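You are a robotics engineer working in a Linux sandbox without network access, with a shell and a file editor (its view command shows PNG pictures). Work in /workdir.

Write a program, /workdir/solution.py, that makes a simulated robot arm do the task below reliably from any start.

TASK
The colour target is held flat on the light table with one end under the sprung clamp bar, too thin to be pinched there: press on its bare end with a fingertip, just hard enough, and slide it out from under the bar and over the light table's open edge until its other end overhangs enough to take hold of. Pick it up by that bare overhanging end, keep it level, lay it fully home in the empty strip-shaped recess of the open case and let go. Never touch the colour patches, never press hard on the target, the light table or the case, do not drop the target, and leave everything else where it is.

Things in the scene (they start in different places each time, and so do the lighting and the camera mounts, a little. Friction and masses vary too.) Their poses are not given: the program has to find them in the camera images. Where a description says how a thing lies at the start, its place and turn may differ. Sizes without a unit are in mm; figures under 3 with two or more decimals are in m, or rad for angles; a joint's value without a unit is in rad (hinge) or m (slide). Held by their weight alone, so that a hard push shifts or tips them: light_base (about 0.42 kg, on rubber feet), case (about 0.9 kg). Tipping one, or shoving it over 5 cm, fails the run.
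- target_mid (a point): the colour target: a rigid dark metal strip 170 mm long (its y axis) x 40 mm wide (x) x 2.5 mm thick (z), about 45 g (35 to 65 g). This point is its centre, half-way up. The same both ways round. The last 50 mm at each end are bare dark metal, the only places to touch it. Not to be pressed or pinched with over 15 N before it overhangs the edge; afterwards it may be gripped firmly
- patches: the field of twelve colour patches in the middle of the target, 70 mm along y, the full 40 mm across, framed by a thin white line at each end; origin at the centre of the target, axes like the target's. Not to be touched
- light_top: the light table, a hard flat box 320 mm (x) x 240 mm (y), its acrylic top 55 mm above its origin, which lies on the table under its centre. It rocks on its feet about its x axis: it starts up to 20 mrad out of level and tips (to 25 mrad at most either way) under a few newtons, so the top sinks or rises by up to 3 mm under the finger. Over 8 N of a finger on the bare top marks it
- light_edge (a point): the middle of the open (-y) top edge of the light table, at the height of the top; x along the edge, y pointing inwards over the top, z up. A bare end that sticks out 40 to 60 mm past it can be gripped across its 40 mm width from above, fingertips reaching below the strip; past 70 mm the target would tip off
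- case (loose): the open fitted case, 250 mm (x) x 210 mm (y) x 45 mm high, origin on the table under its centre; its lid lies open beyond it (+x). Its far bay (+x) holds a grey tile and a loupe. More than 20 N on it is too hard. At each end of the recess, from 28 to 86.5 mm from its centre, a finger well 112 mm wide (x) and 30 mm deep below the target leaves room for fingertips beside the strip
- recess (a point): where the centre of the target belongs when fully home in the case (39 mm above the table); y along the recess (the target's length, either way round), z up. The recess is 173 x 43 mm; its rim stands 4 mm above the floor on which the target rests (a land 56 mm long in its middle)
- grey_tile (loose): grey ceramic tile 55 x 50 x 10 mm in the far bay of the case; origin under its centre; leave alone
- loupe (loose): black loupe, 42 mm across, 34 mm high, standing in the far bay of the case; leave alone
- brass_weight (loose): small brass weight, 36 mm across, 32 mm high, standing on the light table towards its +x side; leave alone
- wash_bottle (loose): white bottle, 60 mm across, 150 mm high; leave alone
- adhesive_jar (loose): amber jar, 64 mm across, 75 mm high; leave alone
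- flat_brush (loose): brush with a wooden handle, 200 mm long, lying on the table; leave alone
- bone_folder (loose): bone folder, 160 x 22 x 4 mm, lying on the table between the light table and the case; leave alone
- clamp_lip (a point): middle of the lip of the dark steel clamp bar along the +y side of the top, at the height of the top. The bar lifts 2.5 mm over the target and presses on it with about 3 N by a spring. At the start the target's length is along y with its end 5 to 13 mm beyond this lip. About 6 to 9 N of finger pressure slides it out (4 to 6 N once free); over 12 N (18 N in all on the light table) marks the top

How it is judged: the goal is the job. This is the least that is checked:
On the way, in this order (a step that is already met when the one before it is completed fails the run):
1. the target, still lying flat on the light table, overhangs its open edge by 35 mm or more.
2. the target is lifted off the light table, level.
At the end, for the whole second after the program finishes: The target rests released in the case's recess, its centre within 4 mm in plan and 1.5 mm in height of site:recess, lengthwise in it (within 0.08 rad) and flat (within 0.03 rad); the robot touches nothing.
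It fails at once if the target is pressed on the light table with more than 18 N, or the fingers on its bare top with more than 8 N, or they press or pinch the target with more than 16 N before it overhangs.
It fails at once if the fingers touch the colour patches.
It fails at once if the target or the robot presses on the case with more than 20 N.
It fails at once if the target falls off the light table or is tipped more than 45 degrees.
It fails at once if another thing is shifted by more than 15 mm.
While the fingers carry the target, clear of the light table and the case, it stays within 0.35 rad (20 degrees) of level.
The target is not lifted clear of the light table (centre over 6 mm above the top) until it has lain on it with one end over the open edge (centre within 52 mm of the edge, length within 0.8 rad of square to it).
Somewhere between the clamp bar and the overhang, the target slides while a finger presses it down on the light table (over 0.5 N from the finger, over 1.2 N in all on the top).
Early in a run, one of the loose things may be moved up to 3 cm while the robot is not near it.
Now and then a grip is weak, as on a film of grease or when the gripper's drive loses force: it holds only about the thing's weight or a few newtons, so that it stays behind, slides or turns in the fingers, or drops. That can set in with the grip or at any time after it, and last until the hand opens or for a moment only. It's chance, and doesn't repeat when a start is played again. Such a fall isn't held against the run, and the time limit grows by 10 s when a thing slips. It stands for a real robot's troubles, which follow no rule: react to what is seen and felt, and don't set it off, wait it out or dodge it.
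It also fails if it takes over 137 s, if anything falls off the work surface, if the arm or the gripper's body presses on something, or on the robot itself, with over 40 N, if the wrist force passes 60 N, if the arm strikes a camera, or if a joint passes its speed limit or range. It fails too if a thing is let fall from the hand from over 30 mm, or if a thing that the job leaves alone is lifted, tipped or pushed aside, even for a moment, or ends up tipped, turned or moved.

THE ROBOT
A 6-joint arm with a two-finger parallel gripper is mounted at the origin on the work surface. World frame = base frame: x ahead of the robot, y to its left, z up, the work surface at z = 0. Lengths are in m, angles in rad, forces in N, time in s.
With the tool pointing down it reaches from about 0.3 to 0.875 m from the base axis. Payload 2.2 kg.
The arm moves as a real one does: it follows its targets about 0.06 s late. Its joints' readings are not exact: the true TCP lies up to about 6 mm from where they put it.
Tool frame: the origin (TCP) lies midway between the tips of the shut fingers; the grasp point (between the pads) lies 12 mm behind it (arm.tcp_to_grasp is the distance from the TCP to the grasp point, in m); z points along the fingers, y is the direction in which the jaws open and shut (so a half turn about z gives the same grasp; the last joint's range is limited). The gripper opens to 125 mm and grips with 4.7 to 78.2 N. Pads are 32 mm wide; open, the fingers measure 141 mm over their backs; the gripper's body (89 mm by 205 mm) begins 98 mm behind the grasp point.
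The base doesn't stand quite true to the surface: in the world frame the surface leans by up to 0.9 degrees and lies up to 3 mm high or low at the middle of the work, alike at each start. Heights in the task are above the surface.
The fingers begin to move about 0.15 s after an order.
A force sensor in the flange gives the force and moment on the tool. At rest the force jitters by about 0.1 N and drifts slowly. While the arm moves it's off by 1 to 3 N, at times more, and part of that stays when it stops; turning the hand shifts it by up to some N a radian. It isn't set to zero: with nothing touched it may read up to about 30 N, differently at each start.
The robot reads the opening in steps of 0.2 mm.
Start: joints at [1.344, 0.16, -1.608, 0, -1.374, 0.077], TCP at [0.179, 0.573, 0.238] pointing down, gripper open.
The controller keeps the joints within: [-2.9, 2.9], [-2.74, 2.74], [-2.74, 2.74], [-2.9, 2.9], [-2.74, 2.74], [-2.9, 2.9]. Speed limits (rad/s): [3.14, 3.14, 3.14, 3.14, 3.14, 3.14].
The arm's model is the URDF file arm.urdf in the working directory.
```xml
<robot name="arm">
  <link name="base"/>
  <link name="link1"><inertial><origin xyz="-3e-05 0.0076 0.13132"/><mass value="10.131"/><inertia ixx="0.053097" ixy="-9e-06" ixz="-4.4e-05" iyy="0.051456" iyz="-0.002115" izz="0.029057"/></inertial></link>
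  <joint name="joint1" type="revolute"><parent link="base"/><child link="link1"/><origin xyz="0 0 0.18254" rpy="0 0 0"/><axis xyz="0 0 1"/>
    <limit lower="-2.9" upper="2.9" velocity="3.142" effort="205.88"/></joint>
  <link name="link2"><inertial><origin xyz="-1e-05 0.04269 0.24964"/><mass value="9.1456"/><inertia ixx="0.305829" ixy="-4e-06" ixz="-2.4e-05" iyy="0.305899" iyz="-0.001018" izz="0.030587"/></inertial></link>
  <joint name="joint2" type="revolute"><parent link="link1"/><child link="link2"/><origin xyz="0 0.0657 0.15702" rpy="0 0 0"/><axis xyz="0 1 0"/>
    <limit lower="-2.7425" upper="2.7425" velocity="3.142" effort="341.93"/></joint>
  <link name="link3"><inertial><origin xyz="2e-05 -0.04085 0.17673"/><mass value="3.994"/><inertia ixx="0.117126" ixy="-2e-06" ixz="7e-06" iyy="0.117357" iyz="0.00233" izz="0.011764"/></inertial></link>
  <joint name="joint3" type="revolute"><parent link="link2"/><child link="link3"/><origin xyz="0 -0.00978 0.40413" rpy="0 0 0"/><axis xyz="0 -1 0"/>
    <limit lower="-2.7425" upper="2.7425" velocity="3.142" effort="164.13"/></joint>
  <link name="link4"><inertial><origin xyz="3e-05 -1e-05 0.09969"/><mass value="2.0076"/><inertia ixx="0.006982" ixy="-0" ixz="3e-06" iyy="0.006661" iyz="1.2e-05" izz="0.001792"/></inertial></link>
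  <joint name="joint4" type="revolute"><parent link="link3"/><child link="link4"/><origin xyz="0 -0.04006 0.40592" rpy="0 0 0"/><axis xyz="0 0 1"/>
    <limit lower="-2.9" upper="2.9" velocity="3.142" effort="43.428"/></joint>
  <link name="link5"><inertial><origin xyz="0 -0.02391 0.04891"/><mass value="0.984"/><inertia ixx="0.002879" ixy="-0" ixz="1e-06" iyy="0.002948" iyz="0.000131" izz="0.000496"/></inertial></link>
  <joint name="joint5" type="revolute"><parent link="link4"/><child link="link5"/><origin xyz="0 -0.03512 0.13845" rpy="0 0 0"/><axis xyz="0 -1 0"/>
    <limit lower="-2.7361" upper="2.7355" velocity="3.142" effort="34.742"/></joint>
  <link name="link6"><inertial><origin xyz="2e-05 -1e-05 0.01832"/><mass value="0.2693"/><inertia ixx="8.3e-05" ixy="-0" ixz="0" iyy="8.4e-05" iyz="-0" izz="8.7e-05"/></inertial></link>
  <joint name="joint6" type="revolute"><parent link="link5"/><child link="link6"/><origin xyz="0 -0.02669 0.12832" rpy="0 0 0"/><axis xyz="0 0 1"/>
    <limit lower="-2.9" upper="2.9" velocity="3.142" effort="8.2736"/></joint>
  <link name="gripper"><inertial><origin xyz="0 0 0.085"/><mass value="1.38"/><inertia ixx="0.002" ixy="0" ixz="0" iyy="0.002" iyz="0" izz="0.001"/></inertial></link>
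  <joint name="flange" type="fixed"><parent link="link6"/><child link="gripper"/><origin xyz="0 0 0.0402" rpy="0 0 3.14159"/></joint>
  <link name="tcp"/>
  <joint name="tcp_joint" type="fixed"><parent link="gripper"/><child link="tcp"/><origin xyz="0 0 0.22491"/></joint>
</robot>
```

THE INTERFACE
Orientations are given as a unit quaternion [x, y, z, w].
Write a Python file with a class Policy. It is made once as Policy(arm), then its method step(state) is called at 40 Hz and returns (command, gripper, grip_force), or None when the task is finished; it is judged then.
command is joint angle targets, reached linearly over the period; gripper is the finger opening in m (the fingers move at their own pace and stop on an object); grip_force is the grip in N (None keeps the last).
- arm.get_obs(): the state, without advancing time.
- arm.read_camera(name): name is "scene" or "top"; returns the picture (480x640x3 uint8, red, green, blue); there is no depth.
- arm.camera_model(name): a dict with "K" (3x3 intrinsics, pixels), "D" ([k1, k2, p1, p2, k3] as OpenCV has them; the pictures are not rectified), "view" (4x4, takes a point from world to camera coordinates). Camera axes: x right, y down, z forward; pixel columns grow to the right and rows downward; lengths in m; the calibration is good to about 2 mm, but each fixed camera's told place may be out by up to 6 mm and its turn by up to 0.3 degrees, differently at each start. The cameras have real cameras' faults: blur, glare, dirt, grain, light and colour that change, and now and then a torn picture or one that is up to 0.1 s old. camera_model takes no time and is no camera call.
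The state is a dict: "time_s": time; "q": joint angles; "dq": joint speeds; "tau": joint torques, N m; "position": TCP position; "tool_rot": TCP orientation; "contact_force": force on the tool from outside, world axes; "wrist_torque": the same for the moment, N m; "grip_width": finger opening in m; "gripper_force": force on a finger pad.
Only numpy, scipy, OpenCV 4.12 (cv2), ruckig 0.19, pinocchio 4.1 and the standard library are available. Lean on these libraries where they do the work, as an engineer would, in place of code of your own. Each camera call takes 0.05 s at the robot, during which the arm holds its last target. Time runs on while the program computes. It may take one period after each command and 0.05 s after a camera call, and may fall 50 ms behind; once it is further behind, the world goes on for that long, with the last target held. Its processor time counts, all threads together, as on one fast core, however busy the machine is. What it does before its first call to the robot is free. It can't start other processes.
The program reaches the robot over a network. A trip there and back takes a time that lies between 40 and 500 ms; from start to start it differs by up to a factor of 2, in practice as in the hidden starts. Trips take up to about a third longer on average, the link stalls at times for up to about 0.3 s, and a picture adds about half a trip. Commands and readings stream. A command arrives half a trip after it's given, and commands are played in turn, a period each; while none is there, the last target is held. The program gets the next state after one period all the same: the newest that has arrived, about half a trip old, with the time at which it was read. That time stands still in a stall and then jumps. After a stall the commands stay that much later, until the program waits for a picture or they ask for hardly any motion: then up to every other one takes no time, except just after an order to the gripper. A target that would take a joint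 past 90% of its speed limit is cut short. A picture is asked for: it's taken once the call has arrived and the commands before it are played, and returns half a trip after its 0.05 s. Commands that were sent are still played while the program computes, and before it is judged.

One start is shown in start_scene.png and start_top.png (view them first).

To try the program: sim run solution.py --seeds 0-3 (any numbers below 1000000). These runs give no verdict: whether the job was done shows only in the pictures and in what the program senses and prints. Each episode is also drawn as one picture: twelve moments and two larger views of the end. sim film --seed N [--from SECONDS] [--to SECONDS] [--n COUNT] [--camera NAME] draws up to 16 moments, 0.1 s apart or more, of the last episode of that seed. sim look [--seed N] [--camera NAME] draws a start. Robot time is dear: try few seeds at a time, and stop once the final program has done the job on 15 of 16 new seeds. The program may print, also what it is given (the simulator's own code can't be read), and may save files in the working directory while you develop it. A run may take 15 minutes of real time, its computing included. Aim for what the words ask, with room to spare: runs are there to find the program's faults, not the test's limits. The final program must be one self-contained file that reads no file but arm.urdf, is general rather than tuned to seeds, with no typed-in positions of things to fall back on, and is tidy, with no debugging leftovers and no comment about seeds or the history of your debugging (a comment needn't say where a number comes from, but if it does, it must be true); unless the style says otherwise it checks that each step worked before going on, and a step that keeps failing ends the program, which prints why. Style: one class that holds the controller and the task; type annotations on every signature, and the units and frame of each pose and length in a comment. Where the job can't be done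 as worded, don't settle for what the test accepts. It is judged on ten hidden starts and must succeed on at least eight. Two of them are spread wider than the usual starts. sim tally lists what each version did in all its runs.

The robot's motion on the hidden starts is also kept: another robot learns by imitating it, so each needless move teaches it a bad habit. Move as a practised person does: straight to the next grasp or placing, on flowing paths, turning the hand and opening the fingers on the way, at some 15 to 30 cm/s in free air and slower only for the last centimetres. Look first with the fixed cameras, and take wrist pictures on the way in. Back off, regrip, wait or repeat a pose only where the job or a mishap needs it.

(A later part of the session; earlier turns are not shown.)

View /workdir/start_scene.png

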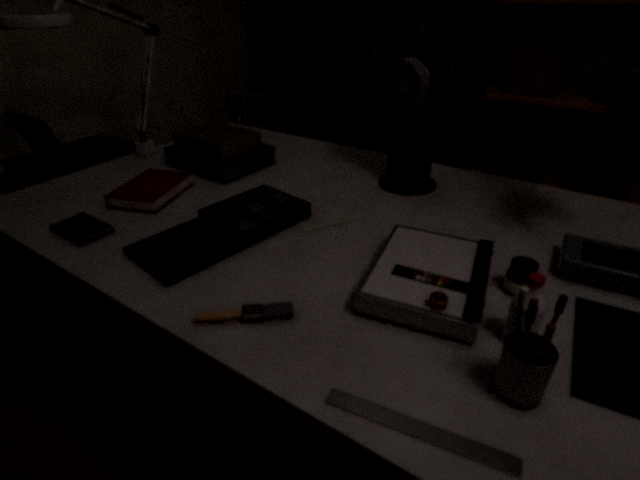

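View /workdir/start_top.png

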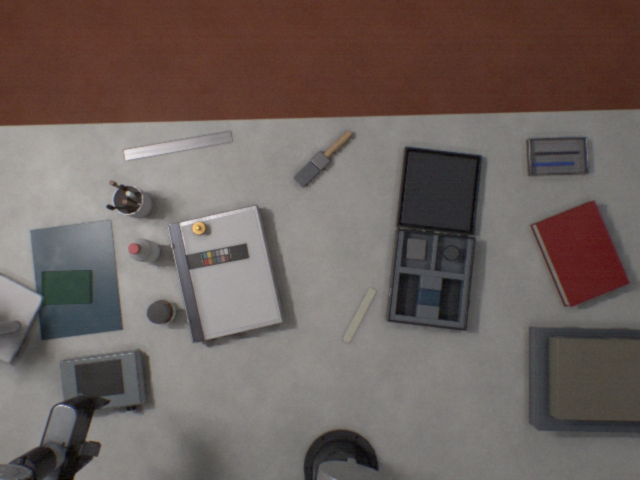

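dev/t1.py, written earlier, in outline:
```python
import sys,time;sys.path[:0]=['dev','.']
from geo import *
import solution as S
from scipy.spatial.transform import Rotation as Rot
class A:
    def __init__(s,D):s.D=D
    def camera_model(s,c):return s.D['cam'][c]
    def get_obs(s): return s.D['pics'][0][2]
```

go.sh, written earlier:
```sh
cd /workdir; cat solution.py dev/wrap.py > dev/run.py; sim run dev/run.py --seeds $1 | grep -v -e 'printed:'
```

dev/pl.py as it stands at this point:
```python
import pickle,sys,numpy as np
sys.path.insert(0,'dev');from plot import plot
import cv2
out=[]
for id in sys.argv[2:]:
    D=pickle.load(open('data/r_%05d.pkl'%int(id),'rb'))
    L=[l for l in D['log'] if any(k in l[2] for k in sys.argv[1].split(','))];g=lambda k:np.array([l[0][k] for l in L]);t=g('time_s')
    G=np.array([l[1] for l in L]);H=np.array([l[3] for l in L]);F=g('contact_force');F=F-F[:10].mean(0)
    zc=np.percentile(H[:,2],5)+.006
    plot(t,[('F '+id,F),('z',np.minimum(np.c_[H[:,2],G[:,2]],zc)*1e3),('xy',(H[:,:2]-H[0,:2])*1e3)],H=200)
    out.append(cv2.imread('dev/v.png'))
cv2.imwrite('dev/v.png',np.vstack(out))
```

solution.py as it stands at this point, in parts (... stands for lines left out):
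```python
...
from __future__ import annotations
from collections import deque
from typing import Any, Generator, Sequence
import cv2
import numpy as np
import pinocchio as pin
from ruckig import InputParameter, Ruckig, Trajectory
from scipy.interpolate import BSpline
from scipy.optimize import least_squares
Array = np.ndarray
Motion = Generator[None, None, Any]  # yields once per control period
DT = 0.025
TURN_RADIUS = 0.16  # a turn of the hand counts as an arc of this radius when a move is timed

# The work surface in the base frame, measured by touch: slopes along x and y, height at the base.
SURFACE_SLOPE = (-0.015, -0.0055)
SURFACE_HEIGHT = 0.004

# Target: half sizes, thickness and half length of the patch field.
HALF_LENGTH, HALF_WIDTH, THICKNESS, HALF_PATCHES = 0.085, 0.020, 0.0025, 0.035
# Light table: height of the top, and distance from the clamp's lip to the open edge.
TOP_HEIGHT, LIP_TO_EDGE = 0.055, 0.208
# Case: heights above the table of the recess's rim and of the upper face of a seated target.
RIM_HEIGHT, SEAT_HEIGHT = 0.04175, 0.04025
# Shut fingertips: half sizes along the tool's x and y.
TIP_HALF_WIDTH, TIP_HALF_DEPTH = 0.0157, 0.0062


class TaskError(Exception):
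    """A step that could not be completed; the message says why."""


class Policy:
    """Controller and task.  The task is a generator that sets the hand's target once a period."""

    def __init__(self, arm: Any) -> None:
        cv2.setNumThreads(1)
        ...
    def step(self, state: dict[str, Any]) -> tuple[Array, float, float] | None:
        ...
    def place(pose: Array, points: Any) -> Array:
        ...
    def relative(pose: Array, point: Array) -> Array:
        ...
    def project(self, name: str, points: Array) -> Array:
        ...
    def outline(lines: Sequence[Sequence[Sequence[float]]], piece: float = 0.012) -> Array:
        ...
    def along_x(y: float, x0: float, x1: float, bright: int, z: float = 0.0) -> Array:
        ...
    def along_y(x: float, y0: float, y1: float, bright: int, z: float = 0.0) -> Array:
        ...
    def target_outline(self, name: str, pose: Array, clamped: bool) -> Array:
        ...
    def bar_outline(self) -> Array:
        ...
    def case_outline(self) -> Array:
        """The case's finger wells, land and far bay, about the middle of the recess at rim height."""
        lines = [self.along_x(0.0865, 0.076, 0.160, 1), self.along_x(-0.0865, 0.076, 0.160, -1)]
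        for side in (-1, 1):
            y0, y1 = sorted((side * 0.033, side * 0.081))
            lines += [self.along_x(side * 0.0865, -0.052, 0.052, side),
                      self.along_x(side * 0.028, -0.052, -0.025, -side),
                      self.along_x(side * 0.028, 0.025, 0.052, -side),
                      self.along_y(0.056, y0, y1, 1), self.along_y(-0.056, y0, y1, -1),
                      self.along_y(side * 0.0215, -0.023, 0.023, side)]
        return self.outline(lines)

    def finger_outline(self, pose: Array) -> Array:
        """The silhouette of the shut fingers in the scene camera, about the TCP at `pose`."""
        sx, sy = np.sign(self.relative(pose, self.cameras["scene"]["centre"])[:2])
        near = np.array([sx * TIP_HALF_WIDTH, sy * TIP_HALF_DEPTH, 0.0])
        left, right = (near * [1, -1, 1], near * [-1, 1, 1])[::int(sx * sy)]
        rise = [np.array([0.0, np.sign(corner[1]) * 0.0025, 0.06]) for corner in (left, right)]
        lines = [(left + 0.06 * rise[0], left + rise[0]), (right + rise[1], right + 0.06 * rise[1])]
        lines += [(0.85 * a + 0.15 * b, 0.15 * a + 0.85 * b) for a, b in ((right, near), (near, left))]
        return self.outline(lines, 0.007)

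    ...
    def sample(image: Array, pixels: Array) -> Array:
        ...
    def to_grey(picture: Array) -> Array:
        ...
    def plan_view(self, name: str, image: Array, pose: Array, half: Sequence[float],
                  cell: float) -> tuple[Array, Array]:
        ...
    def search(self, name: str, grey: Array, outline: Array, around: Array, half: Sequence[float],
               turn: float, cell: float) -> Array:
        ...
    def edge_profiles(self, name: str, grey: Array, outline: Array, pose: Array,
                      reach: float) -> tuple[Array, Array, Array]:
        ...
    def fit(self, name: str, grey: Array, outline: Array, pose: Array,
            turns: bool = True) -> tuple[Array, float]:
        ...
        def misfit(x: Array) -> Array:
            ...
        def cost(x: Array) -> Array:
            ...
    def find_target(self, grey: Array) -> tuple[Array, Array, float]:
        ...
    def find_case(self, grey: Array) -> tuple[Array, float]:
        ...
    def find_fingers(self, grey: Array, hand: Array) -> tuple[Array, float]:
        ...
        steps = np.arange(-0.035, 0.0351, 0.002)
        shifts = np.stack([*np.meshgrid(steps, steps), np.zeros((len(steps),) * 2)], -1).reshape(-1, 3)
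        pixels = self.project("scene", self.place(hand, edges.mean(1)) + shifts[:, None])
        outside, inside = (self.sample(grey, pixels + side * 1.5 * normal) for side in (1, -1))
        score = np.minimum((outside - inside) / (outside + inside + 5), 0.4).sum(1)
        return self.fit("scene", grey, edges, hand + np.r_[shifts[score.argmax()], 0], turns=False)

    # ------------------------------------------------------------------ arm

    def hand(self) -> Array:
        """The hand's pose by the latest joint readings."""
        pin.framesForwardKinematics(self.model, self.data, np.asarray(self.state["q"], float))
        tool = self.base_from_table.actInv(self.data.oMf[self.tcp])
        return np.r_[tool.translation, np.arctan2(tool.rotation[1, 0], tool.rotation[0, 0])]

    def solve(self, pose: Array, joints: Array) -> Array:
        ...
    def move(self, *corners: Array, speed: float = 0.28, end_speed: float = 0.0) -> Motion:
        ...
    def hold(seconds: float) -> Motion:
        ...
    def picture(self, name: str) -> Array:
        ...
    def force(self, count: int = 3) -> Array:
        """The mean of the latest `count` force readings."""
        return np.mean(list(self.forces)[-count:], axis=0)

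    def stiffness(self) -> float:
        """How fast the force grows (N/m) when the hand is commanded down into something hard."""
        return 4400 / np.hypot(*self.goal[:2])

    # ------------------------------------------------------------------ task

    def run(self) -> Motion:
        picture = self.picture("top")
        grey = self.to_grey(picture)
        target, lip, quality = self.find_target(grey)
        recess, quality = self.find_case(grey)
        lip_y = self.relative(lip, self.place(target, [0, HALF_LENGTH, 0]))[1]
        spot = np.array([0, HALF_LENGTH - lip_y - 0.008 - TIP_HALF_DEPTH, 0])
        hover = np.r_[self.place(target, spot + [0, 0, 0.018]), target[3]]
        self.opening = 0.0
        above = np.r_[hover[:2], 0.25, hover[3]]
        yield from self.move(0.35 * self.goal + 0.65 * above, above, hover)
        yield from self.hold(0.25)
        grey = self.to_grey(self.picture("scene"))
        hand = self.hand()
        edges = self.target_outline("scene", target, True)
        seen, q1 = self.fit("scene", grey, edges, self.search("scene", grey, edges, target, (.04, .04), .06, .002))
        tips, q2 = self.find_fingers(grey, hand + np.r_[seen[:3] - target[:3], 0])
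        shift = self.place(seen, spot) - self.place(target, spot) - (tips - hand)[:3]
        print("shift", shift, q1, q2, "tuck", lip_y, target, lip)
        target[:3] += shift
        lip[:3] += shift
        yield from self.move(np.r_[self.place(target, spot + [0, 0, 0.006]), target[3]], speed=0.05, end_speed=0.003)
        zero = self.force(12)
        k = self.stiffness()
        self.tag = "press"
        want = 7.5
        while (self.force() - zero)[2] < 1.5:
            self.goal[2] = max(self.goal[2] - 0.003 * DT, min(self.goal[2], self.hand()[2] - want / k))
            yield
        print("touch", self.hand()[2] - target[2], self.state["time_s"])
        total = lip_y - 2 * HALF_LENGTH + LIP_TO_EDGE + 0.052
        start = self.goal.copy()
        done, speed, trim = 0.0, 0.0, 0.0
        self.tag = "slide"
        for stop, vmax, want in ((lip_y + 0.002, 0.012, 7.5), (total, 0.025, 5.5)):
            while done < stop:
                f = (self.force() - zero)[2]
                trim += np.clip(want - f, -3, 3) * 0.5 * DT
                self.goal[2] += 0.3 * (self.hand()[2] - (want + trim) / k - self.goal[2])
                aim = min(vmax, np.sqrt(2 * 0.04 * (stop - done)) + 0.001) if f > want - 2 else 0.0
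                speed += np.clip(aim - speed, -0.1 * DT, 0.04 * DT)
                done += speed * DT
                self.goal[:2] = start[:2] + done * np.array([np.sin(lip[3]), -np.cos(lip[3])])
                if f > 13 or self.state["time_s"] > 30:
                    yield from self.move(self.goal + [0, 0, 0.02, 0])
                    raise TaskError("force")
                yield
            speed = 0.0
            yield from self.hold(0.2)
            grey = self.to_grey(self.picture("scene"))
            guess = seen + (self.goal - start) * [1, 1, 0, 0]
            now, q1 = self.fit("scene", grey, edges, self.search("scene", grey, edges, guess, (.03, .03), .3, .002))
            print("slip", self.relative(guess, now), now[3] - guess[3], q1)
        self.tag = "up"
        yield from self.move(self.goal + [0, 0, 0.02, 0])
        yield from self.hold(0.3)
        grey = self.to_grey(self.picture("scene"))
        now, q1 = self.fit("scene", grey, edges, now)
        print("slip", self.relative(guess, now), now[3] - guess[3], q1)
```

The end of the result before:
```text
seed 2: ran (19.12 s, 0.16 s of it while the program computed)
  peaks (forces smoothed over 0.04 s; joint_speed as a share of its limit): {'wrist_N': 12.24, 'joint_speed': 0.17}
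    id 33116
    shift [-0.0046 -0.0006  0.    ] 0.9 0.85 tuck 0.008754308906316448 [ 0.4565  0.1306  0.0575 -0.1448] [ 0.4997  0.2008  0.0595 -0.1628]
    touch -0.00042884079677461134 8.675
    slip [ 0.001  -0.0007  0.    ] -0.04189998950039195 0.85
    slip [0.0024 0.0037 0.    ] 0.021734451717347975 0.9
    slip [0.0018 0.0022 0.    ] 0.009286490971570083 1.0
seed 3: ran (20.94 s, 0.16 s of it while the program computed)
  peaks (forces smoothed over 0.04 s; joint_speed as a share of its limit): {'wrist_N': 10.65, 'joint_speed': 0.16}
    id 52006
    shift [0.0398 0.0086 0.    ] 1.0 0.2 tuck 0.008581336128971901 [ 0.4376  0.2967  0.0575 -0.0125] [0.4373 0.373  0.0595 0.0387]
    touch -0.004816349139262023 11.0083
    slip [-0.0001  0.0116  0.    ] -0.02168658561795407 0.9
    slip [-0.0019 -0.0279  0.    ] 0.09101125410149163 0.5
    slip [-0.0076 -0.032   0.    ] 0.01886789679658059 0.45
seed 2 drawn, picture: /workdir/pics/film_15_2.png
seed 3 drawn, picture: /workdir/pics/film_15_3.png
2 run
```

```bash
cd /workdir; python3 dev/pl.py press,slide 33116 52006; cat > dev/sp.py <<'E'
import sys;sys.path[:0]=['dev','.']
from t1 import *
rows=[]
for id in sys.argv[1:]:
    D=pickle.load(open('data/r_%05d.pkl'%int(id),'rb'));P=S.Policy(A(D));T=[]
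    for c,im,o,g in D['pics'][1:]:
        a=draw(P,c,im,[(np.array([[[0,0,0],[0,0,0.]]]),g)],g,55,3.5 if 0 else 4); cv2.putText(a,'%s %.1f'%(id,o['time_s']),(4,16),0,.5,(0,255,255)); T.append(a)
    while len(T)%4: T.append(T[0]*0)
    rows+=[np.hstack(T[i:i+4]) for i in range(0,len(T),4)]
cv2.imwrite('dev/v2.png',np.vstack(rows))
E
python3 dev/sp.py 33116 52006
```

View /workdir/dev/v.png

View /workdir/dev/v2.png

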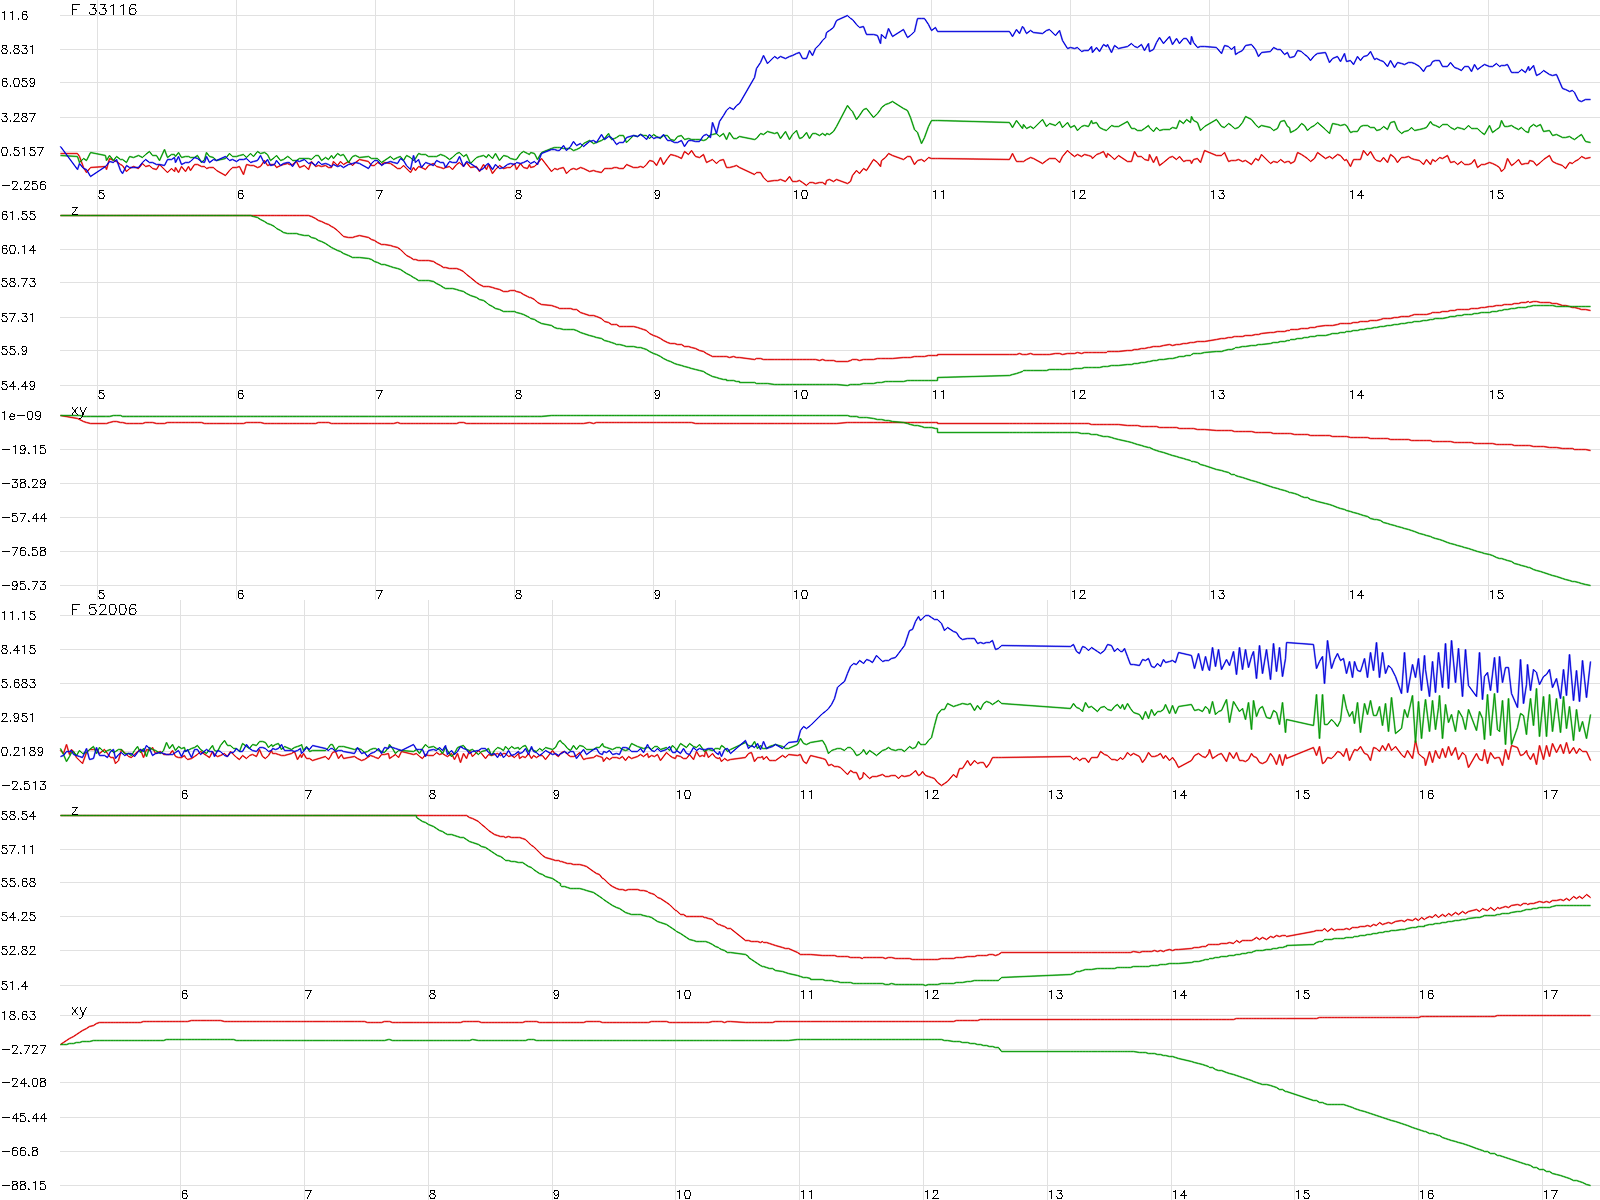

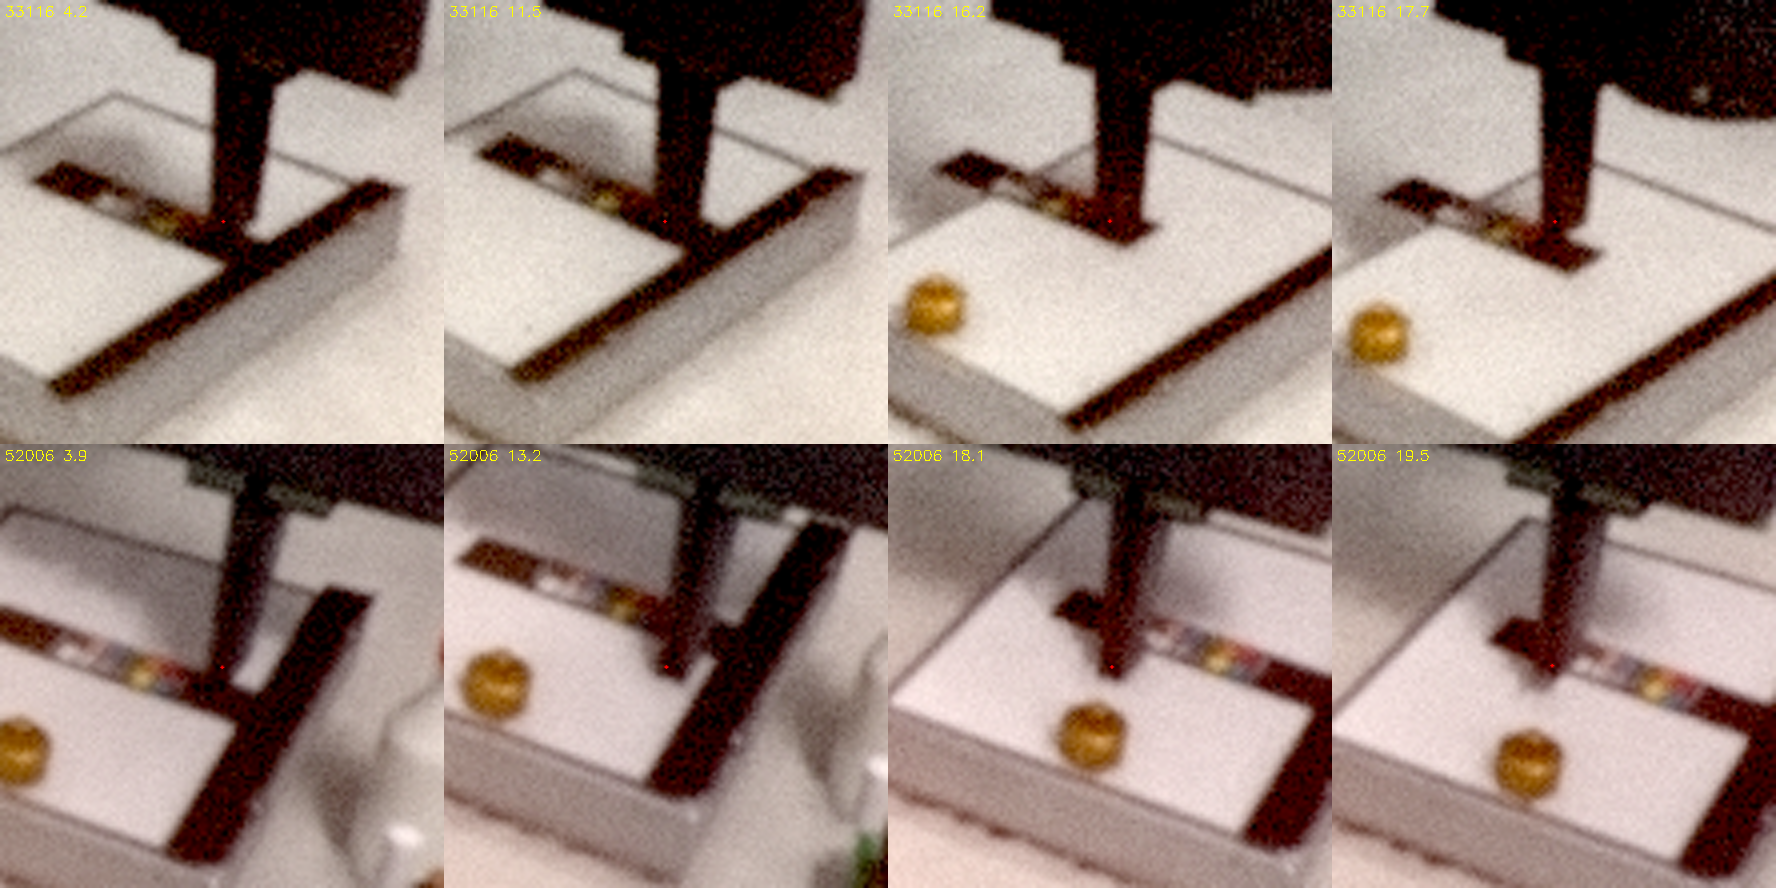

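```bash
cd /workdir; cat > dev/t2.py <<'E'
import sys;sys.path[:0]=['dev','.']
from t1 import *
L=[];Tt=[];C=[];res=[]
for D in load():
    P=S.Policy(A(D));im=D['pics'][0][1];g=P.to_grey(im);t,l,_=P.find_target(g);r,_=P.find_case(g)
    c=np.r_[P.place(l,[0,-.088,0])[:2],.055,l[3]]
    v,_=P.plan_view('top',im.astype(np.float32),c,(.18,.14),.0005);L.append(v/v.mean())
    p=v[...,1][60:200].mean(0);d=np.gradient(p);ys=np.arange(-280,281)*.5
    print('edge',[(ys[i],round(float(d[i]),1)) for i in range(1,100) if abs(d[i])>=abs(d[i-1]) and abs(d[i])>abs(d[i+1]) and abs(d[i])>.6],t[1].round(2))
    v,_=P.plan_view('top',im.astype(np.float32),t,(.03,.1),.00025);Tt.append(v/v.mean())
    v,_=P.plan_view('top',im.astype(np.float32),r,(.18,.14),.0005);C.append(v/v.mean())
    o=P.case_outline();e,n,cn=P.edge_profiles('top',g,o,r,1.5);res.append(np.c_[((e-P.project('top',P.place(r,o.mean(1))))*n).sum(1)*2.63,cn])
res=np.array(res);m=o.mean(1);d=o[:,1]-o[:,0];keys={}
for i in range(len(m)):
    k=('y',round(m[i,1],4),m[i,0]>.06) if abs(d[i,0])>1e-6 else ('x',round(m[i,0],4),np.sign(m[i,1])*(abs(m[i,1])>.03))
    keys.setdefault(k,[]).append(i)
for k,i in keys.items(): print(k,res[:,i,0].mean(1).round(1),res[:,i,1].mean().round(2))
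f=lambda a:((a/a.max()).clip(0,1)**.8*255).astype(np.uint8)[...,::-1]
T=np.mean(Tt,0);p=T[60:180].mean((0,2));d=np.gradient(p);print([((i-400)*.25,round(float(p[i]),2)) for i in range(1,800) if (p[i]-p[i-1])*(p[i+1]-p[i])<0 and abs(i-400)<180])
top=np.hstack([f(np.mean(L,0)),f(np.mean(C,0))]);b=np.zeros((241,top.shape[1],3),np.uint8);b[:,:801]=f(T)
cv2.imwrite('dev/v.png',np.vstack([top,b]))
E
python3 dev/t2.py
```

View /workdir/dev/v.png

```text
edge [(np.float64(-138.5), -0.8), (np.float64(-119.5), 8.4), (np.float64(-110.5), 2.1)] 0.12
edge [(np.float64(-134.0), -0.6), (np.float64(-123.5), -0.8), (np.float64(-119.0), 4.0), (np.float64(-111.0), 0.9)] 0.11
edge [(np.float64(-118.5), 3.5), (np.float64(-111.0), 3.1)] 0.13
edge [(np.float64(-139.0), -3.1), (np.float64(-132.0), -1.5), (np.float64(-125.5), 2.3), (np.float64(-118.5), 4.6), (np.float64(-111.0), 1.9)] 0.35
edge [(np.float64(-137.0), -0.8), (np.float64(-128.5), -0.6), (np.float64(-124.5), 1.0), (np.float64(-121.5), 2.0), (np.float64(-118.0), 7.3), (np.float64(-113.5), 0.8), (np.float64(-109.5), 2.3)] 0.3
edge [(np.float64(-128.5), -0.9), (np.float64(-123.5), -1.1), (np.float64(-117.5), 2.2), (np.float64(-111.0), 2.0)] 0.28
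edge [(np.float64(-118.5), 5.6), (np.float64(-110.5), 3.7)] 0.21
edge [(np.float64(-137.0), -0.6), (np.float64(-118.0), 2.9), (np.float64(-110.5), 2.5)] 0.19
('y', np.float64(0.0865), np.True_) [-0.   0.3 -0.2  0.   0.   0.  -0.4 -0.1] 0.26
('y', np.float64(-0.0865), np.True_) [-0.1  0.1 -0.4  0.  -0.   0.  -0.8 -0.2] 0.2
('y', np.float64(-0.0865), np.False_) [-0.3 -0.  -0.3 -0.1 -0.1 -0.2 -0.6 -0.3] 0.18
('y', np.float64(-0.028), np.False_) [-0.3 -0.2 -0.4 -0.3 -0.5 -0.2 -0.4  0.1] 0.35
('x', np.float64(0.056), np.float64(-1.0)) [-0.1 -0.2 -0.3 -0.4 -0.4 -0.7 -0.5 -0.9] 0.36
('x', np.float64(-0.056), np.float64(-1.0)) [-0.  -0.  -0.4 -1.5 -0.3 -0.4 -0.3 -0.4] 0.35
('x', np.float64(-0.0215), np.float64(-0.0)) [1.  1.1 0.6 0.5 0.7 1.  0.8 0.5] 0.21
('y', np.float64(0.0865), np.False_) [-0.2 -0.  -0.2 -0.2 -0.2 -0.2 -0.6 -0.4] 0.35
('y', np.float64(0.028), np.False_) [-1.5 -0.2 -1.5 -0.3 -2.4 -0.  -3.5  0.1] 0.17
('x', np.float64(0.056), np.float64(1.0)) [-0.1  0.  -0.4 -0.5 -0.5 -0.3 -0.5 -0.4] 0.36
('x', np.float64(-0.056), np.float64(1.0)) [-0.2 -0.1 -0.3 -1.8 -0.4 -0.5 -0.5 -0.5] 0.35
('x', np.float64(0.0215), np.float64(0.0)) [0.2 0.5 0.4 0.4 0.5 0.3 0.3 0.7] 0.21
[(-44.0, 0.55), (-36.75, 0.84), (-34.75, 0.8), (-28.0, 1.15), (-22.75, 1.02), (-16.75, 1.24), (-9.75, 0.95), (-5.25, 1.03), (1.75, 0.77), (5.75, 0.82), (10.0, 0.79), (18.0, 1.11), (24.75, 0.85), (28.75, 0.88), (34.5, 0.75), (37.5, 0.84), (44.25, 0.56)]
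```

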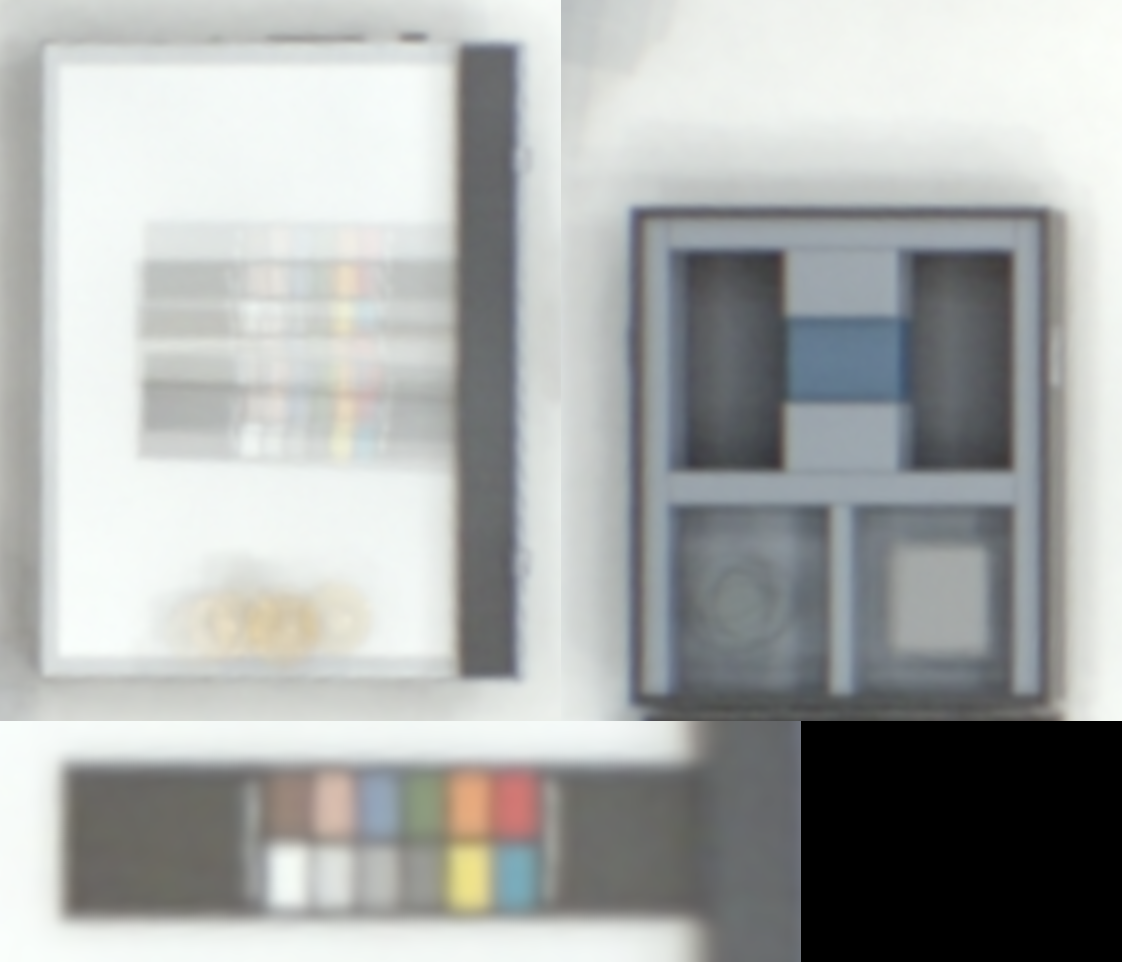

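```bash
cd /workdir; python3 - <<'E'
s=open('solution.py').read()
s=s[:s.index("    # ------------------------------------------------------------------ task")]
s=s.replace("0.055, 0.208","0.055, 0.2065")
s=s.replace('''# Case: heights''','''# It rocks by up to ROCK about a line PIVOT_TO_EDGE from the open edge.
ROCK, PIVOT_TO_EDGE = 0.025, 0.120
# Case: heights''')
s=s.replace('''

class TaskError''','''
OVERHANG = 0.053  # how far the target's end is pushed past the open edge
GRIP_FROM_CENTRE = 0.062  # middle of the pads from the target's centre
GRIP_DEPTH = 0.011  # fingertips below the target's upper face
JAWS_OPEN = 0.066  # clears the target, and fits the finger wells
CARRY_HEIGHT = 0.068  # of the TCP; low, so that a target that slips has not far to fall


class TaskError''',1)
s=s.replace('''                      self.along_x(side * 0.028, -0.052, -0.025, -side),
                      self.along_x(side * 0.028, 0.025, 0.052, -side),
''','')
s=s.replace('''        lines = [self.along_x(0.0865, 0.076, 0.160, 1), self.along_x(-0.0865, 0.076, 0.160, -1)]
''','''        lines = [self.along_x(0.0865, 0.076, 0.160, 1), self.along_x(-0.0865, 0.076, 0.160, -1),
                 self.along_x(-0.028, -0.052, -0.025, 1), self.along_x(-0.028, 0.025, 0.052, 1)]
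''')
s=s.replace('''        return self.outline(lines, 0.007)''','''        return np.concatenate([self.outline(lines[:2], 0.008), self.outline(lines[2:], 0.003)])''')
s=s.replace('''    # ------------------------------------------------------------------ arm
''','''    def patch_texture(self, picture: Array, pose: Array) -> Array:
        """The patch field as a top picture shows it at `pose`, free of shading and exposure."""
        view, _ = self.plan_view("top", picture, pose, PATCH_WINDOW, PATCH_CELL)
        view = view - cv2.GaussianBlur(view, (0, 0), 0.008 / PATCH_CELL)
        return view / (view.std() + 1e-6)

    def find_patches(self, picture: Array, around: Array, half: Sequence[float],
                     turn: float) -> tuple[Array, float]:
        """The target's pose near `around`, by the patches as first seen, and their correlation."""
        picture = cv2.GaussianBlur(picture.astype(np.float32), (0, 0), 0.5)
        margin = int(np.hypot(*PATCH_WINDOW) / PATCH_CELL) + 1
        view, points = self.plan_view("top", picture, around, np.add(half, margin * PATCH_CELL), PATCH_CELL)
        view -= cv2.GaussianBlur(view, (0, 0), 0.008 / PATCH_CELL)
        view /= np.sqrt(cv2.blur((view * view).mean(2), (margin, margin)) + 1)[..., None]
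        middle = (np.array(self.patches.shape[1::-1]) - 1) / 2
        best, pose = -np.inf, around
        for yaw in np.linspace(-turn, turn, 2 * int(turn / 0.12) + 3):
            warp = cv2.getRotationMatrix2D(tuple(middle), np.degrees(yaw), 1.0)
            warp[:, 2] += margin - middle
            template = cv2.warpAffine(self.patches, warp, (2 * margin + 1,) * 2)
            _, score, _, (j, i) = cv2.minMaxLoc(cv2.matchTemplate(view, template, cv2.TM_CCORR))
            if score > best:
                best, pose = score, np.r_[points[i + margin, j + margin], around[3] + yaw]
        steps = np.array([[0.0005, 0, 0, 0], [0, 0.0005, 0, 0], [0, 0, 0, 0.015]])

        def misfit(x: Array) -> Array:
            return (self.patch_texture(picture, pose + x @ steps) - self.patches).ravel()

        def slopes(x: Array) -> Array:
            return np.stack([(misfit(x + unit) - misfit(x - unit)) / 2 for unit in np.eye(3)], 1)

        result = least_squares(misfit, np.zeros(3), slopes, loss="cauchy", f_scale=0.6, max_nfev=10,
                               ftol=1e-4)
        return pose + result.x @ steps, float(1 - 0.5 * np.mean(result.fun ** 2))

    # ------------------------------------------------------------------ arm
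''')
s=s.replace('''# Light table: height''','''# The part of the target that is matched in top pictures (half sizes), and the grid it is sampled on.
PATCH_WINDOW, PATCH_CELL = (0.016, 0.044), 0.002
# Light table: height''')
s+='''    # ------------------------------------------------------------------ task

    def run(self) -> Motion:
        picture = self.picture("top")
        grey = self.to_grey(picture)
        target, lip, quality = self.find_target(grey)
        recess, quality = self.find_case(grey)
        self.patches = self.patch_texture(cv2.GaussianBlur(picture.astype(np.float32), (0, 0), 0.5), target)
        lip_y = self.relative(lip, self.place(target, [0, HALF_LENGTH, 0]))[1]
        spot = np.array([0, HALF_LENGTH - lip_y - 0.007 - TIP_HALF_DEPTH, 0])
        eye = self.relative(target, self.cameras["scene"]["centre"]) - spot
        aside = max(0.0, 0.02 - 0.1 * eye[1] / np.hypot(*eye[:2]))
        hover = np.r_[self.place(target, spot + [0, -aside, 0.04]), target[3]]
        self.opening = 0.0
        above = np.r_[hover[:2], 0.25, hover[3]]
        yield from self.move(0.35 * self.goal + 0.65 * above, above, hover)
        yield from self.hold(0.25)
        grey = self.to_grey(self.picture("scene"))
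        hand = self.hand()
        edges = self.target_outline("scene", target, True)
        seen, q1 = self.fit("scene", grey, edges, self.search("scene", grey, edges, target, (.04, .04), .06, .002))
        tips, q2 = self.find_fingers(grey, hand + np.r_[seen[:3] - target[:3], 0])
        shift = self.place(seen, spot) - self.place(target, spot) - (tips - hand)[:3]
        print("shift", shift, q1, q2, "tuck", lip_y, target, lip)
        if q2 < 0.6:
            raise TaskError("fingers")
        target[:3] += shift
        lip[:3] += shift
        scene_shift = seen - target
        down = np.r_[self.place(target, spot), target[3]]
        yield from self.move(down + [0, 0, 0.016, 0], down + [0, 0, 0.005, 0], speed=0.06, end_speed=0.003)
        zero = self.force(12)
        k = self.stiffness()
        self.tag = "press"
        want = 6.0
        while (self.force() - zero)[2] < 2.5:
            self.goal[2] = max(self.goal[2] - 0.004 * DT, min(self.goal[2], self.hand()[2] - want / k))
            yield
        print("touch", self.hand()[2] - target[2], self.state["time_s"])
        total = lip_y - 2 * HALF_LENGTH + LIP_TO_EDGE + OVERHANG
        start = self.goal.copy()
        done, speed, trim = 0.0, 0.0, 0.0
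        self.tag = "slide"
        pivot = np.r_[self.place(lip, [0, PIVOT_TO_EDGE - LIP_TO_EDGE, 0]), lip[3]]
        heights = []
        for stop, vmax, want in ((lip_y + 0.002, 0.015, 7.5), (total, 0.03, 5.5)):
            while done < stop:
                f = (self.force() - zero)[2]
                hand = self.hand()
                if done > 0:
                    trim += np.clip(want - f, -3, 3) * 0.5 * DT
                y_goal, y_hand = self.relative(pivot, self.goal)[1], self.relative(pivot, hand)[1]
                rise = ROCK * (abs(y_hand + 0.008) - abs(y_goal + 0.008))
                if y_hand > 0.01:
                    heights.append(hand[2] + ROCK * y_hand)
                self.goal[2] += 0.5 * (hand[2] + rise - (want - 2.5 + trim) / k - self.goal[2])
                aim = min(vmax, np.sqrt(2 * 0.04 * (stop - done)) + 0.001) if f > want - 3.5 else 0.0
                if aim == 0 and done == 0:
                    trim += 1.0 * DT
                speed += np.clip(aim - speed, -0.1 * DT, 0.04 * DT)
                done += speed * DT
                self.goal[:2] = start[:2] + done * np.array([np.sin(lip[3]), -np.cos(lip[3])])
                if f > 13 or self.state["time_s"] > 30:
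                    yield from self.move(self.goal + [0, 0, 0.02, 0])
                    raise TaskError("force")
                yield
            speed = 0.0
            yield from self.hold(0.15)
            grey = self.to_grey(self.picture("scene"))
            guess = seen + (self.goal - start) * [1, 1, 0, 0]
            now, q1 = self.fit("scene", grey, edges, self.search("scene", grey, edges, guess, (.03, .03), .3, .002))
            print("slip", self.relative(guess, now), now[3] - guess[3], q1)
        self.tag = "grip"
        target = now - scene_shift
        target[2] = np.median(heights)
        print("height", target[2], np.std(heights))
        grip = np.r_[self.place(target, [0, -GRIP_FROM_CENTRE, -GRIP_DEPTH]), target[3] + np.pi / 2]
        up = self.goal + [0, 0, 0.035, 0]
        mover = self.move(up, np.r_[grip[:2], up[2], grip[3]], np.r_[grip[:2], up[2] - 0.015, grip[3]], grip, speed=0.2)
        for _ in mover:
            if self.goal[2] > up[2] - 0.02:
                self.opening = JAWS_OPEN
            yield
        self.grip_force = 20.0
        while self.opening > 0.03:
            self.opening -= 0.04 * DT
            yield
        yield from self.hold(0.7)
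        print("grip", self.state["grip_width"], self.state["gripper_force"])
        self.picture("scene")
        self.tag = "carry"
        yield from self.move(np.r_[grip[:2], CARRY_HEIGHT, grip[3]], speed=0.08)
        yield from self.hold(0.15)
        self.picture("scene")
        hover = np.r_[self.place(recess, [0, -GRIP_FROM_CENTRE, 0])[:2], 0.056, recess[3] + np.pi / 2]
        leave = np.r_[self.place(target, [0, -0.2, 0])[:2], CARRY_HEIGHT, grip[3]]
        yield from self.move(leave, np.r_[self.place(recess, [0, 0.02, 0])[:2], CARRY_HEIGHT, hover[3]], hover)
        yield from self.hold(0.25)
        self.tag = "seat"
        for n in range(3):
            picture = self.picture("top")
            grey = self.to_grey(picture)
            edges = self.case_outline()
            again, q1 = self.fit("top", grey, edges, self.search("top", grey, edges, recess, (.04, .04), .1, .003))
            hand = self.hand()
            held = np.r_[self.place(hand, [GRIP_FROM_CENTRE, 0, GRIP_DEPTH]), hand[3] - np.pi / 2]
            if n > 0:
                held[2] = SEAT_HEIGHT
            if n == 2:
                held = np.r_[recess[:2], SEAT_HEIGHT, recess[3]]
            found, q2 = self.find_patches(picture, held, (0.025, 0.025), 0.1)
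            print("case", again - recess, q1, "held", found - held, q2, "off", self.relative(again, found), found[3] - again[3])
            if n == 0:
                down = hand + np.r_[again[:2] - found[:2], 0, again[3] - recess[3]]
                down[2] = SEAT_HEIGHT - GRIP_DEPTH
                yield from self.move(down + [0, 0, 0.018, 0], down + [0, 0, 0.007, 0], speed=0.05, end_speed=0.004)
                zero = self.force(12)
                k = self.stiffness()
                while (self.force() - zero)[2] < 1.5 and self.goal[2] > down[2] - 0.006:
                    self.goal[2] = max(self.goal[2] - 0.004 * DT, min(self.goal[2], self.hand()[2] - 8 / k))
                    yield
                print("seat", self.hand()[2] - down[2])
            if n == 1:
                while self.opening < 0.058:
                    self.opening = max(self.opening, 0.039) + 0.04 * DT
                    yield
                yield from self.hold(0.3)
                yield from self.move(self.goal + [0, 0, 0.07, 0], speed=0.15)
'''
open('solution.py','w').write(s)
E
bash dev/go.sh 0-3
```

```text
seed 0: ran (33.19 s, 0.23 s of it while the program computed)
  peaks (forces smoothed over 0.04 s; joint_speed as a share of its limit): {'wrist_N': 9.96, 'joint_speed': 0.4}
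    id 45877
    shift [-0.004  -0.0031  0.    ] 1.0 0.875 tuck 0.013563806709160353 [ 0.6165  0.1231  0.0575 -0.1442] [ 0.6201  0.1952  0.0595 -0.1982]
    touch -0.0004393177511652288 10.225
    slip [ 0.0026 -0.0027  0.    ] -0.04904528271112993 0.9
    slip [0.0027 0.0018 0.    ] 0.013172197522216086 0.85
    height 0.0571946005096947 0.0003815223322554306
    grip 0.039959999999999996 19.579816529585514
    case [-0.0001  0.0001  0.     -0.0003] 0.6666666666666666 held [0.0065 0.0003 0.     0.0059] 0.9191317558288574 off [0.0067 0.0004 0.0252] 0.006884468657555747
    seat 0.010517869134223794
    case [ 0.0002 -0.      0.      0.0006] 0.7833333333333333 held [ 0.0069 -0.0023  0.      0.0029] 0.9069706201553345 off [ 0.0005 -0.0027 -0.0015] 0.0022145251999588014
    case [ 0.0002 -0.      0.      0.0009] 0.8666666666666667 held [-0.0002 -0.0016  0.      0.0058] 0.9065065979957581 off [-0.0004 -0.0015 -0.0015] 0.004925415091194471
seed 1: ran (32.7 s, 0.21 s of it while the program computed)
  peaks (forces smoothed over 0.04 s; joint_speed as a share of its limit): {'wrist_N': 23.0, 'joint_speed': 0.4}
    id 69953
    shift [ 0.0105 -0.0112  0.    ] 1.0 1.0 tuck 0.010622719077630693 [0.6465 0.1944 0.0575 0.1241] [0.6003 0.2615 0.0595 0.1793]
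    touch -0.002299376261733696 10.9083
    slip [0.0016 0.0022 0.    ] -0.028216393554025623 0.85
    slip [0.003 0.005 0.   ] 0.024821132216166594 0.85
    height 0.05695885157365527 4.3980051208183584e-05
    grip 0.040824 19.071051789214835
    case [0.0039 0.0181 0.     0.0539] 0.31666666666666665 held [-0.0051  0.0104  0.      0.073 ] 0.9145070910453796 off [-0.0086 -0.0073  0.0254] 0.019929669941993487
    seat 0.011580073909966428
    case [-0.018   0.0221  0.      0.0424] 0.3 held [-0.0048  0.0073  0.      0.0734] 0.92560213804245 off [ 0.0191 -0.0077 -0.0015] 0.08800877289382893
    case [ 0.0079 -0.0023  0.      0.0124] 0.55 held [0.0063 0.0131 0.     0.1454] 0.9503747224807739 off [-0.0022  0.0153 -0.0015] 0.13292145021308607
seed 2: ran (29.98 s, 0.23 s of it while the program computed)
  peaks (forces smoothed over 0.04 s; joint_speed as a share of its limit): {'wrist_N': 25.29, 'joint_speed': 0.42}
    id 33116
    shift [-0.006  -0.0005  0.    ] 1.0 0.9166666666666666 tuck 0.008754308906316448 [ 0.4565  0.1306  0.0575 -0.1448] [ 0.4997  0.2008  0.0595 -0.1628]
    touch -0.0018749059134402016 10.0083
    slip [ 0.0018 -0.0011  0.    ] -0.04074349104924785 1.0
    slip [0.0031 0.0034 0.    ] 0.028663044627701334 0.9
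    height 0.05743629898820951 5.9329317717466737e-05
    grip 0.040175999999999996 19.408454017248005
    case [-0.0002 -0.      0.     -0.001 ] 0.7 held [0.0186 0.0161 0.     0.0074] 0.4723094701766968 off [0.02   0.0144 0.0248] 0.008395313429869988
    seat 0.011749825317829834
    case [-0.0001 -0.0006  0.      0.0021] 0.8166666666666667 held [-0.0217  0.0161  0.      0.0264] 0.30058878660202026 off [-0.039   0.005  -0.0015] 0.023783474410097705
    case [-0.0097 -0.0037  0.     -0.0225] 0.95 held [0.0084 0.003  0.     0.0294] 0.4783400893211365 off [ 0.0187  0.005  -0.0015] 0.05189706239213582
seed 3: ran (33.86 s, 0.24 s of it while the program computed)
  peaks (forces smoothed over 0.04 s; joint_speed as a share of its limit): {'wrist_N': 9.49, 'joint_speed': 0.41}
    id 52006
    shift [0.0097 0.0016 0.    ] 1.0 1.0 tuck 0.008581336128971901 [ 0.4376  0.2967  0.0575 -0.0125] [0.4373 0.373  0.0595 0.0387]
    touch -0.002153144656110016 9.8833
    slip [0.0006 0.002  0.    ] -0.0056912730205454926 0.85
    slip [-0.0005  0.001   0.    ] 0.023061382908309336 0.9
    height 0.0571413234452965 7.732285946421802e-05
    grip 0.040824 19.030593474162742
    case [0.0003 0.0001 0.     0.0013] 0.6 held [-0.001  -0.0041  0.      0.0844] 0.9300206303596497 off [-0.0021 -0.004   0.0249] 0.08301293211173004
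    seat -6.869708022910412e-05
    case [-0.0003  0.0001  0.     -0.0009] 0.5833333333333334 held [ 0.0002 -0.0062  0.      0.0724] 0.9205833077430725 off [ 0.0014 -0.002  -0.0015] 0.07455568787832184
    case [-0.0002  0.      0.      0.0001] 0.6666666666666666 held [ 0.0032 -0.0015  0.      0.0289] 0.9380434155464172 off [ 0.0033 -0.0018 -0.0015] 0.02885292644018539
seed 0 drawn, picture: /workdir/pics/film_19_0.png
seed 1 drawn, picture: /workdir/pics/film_19_1.png
seed 2 drawn, picture: /workdir/pics/film_19_2.png
seed 3 drawn, picture: /workdir/pics/film_19_3.png
4 run
```

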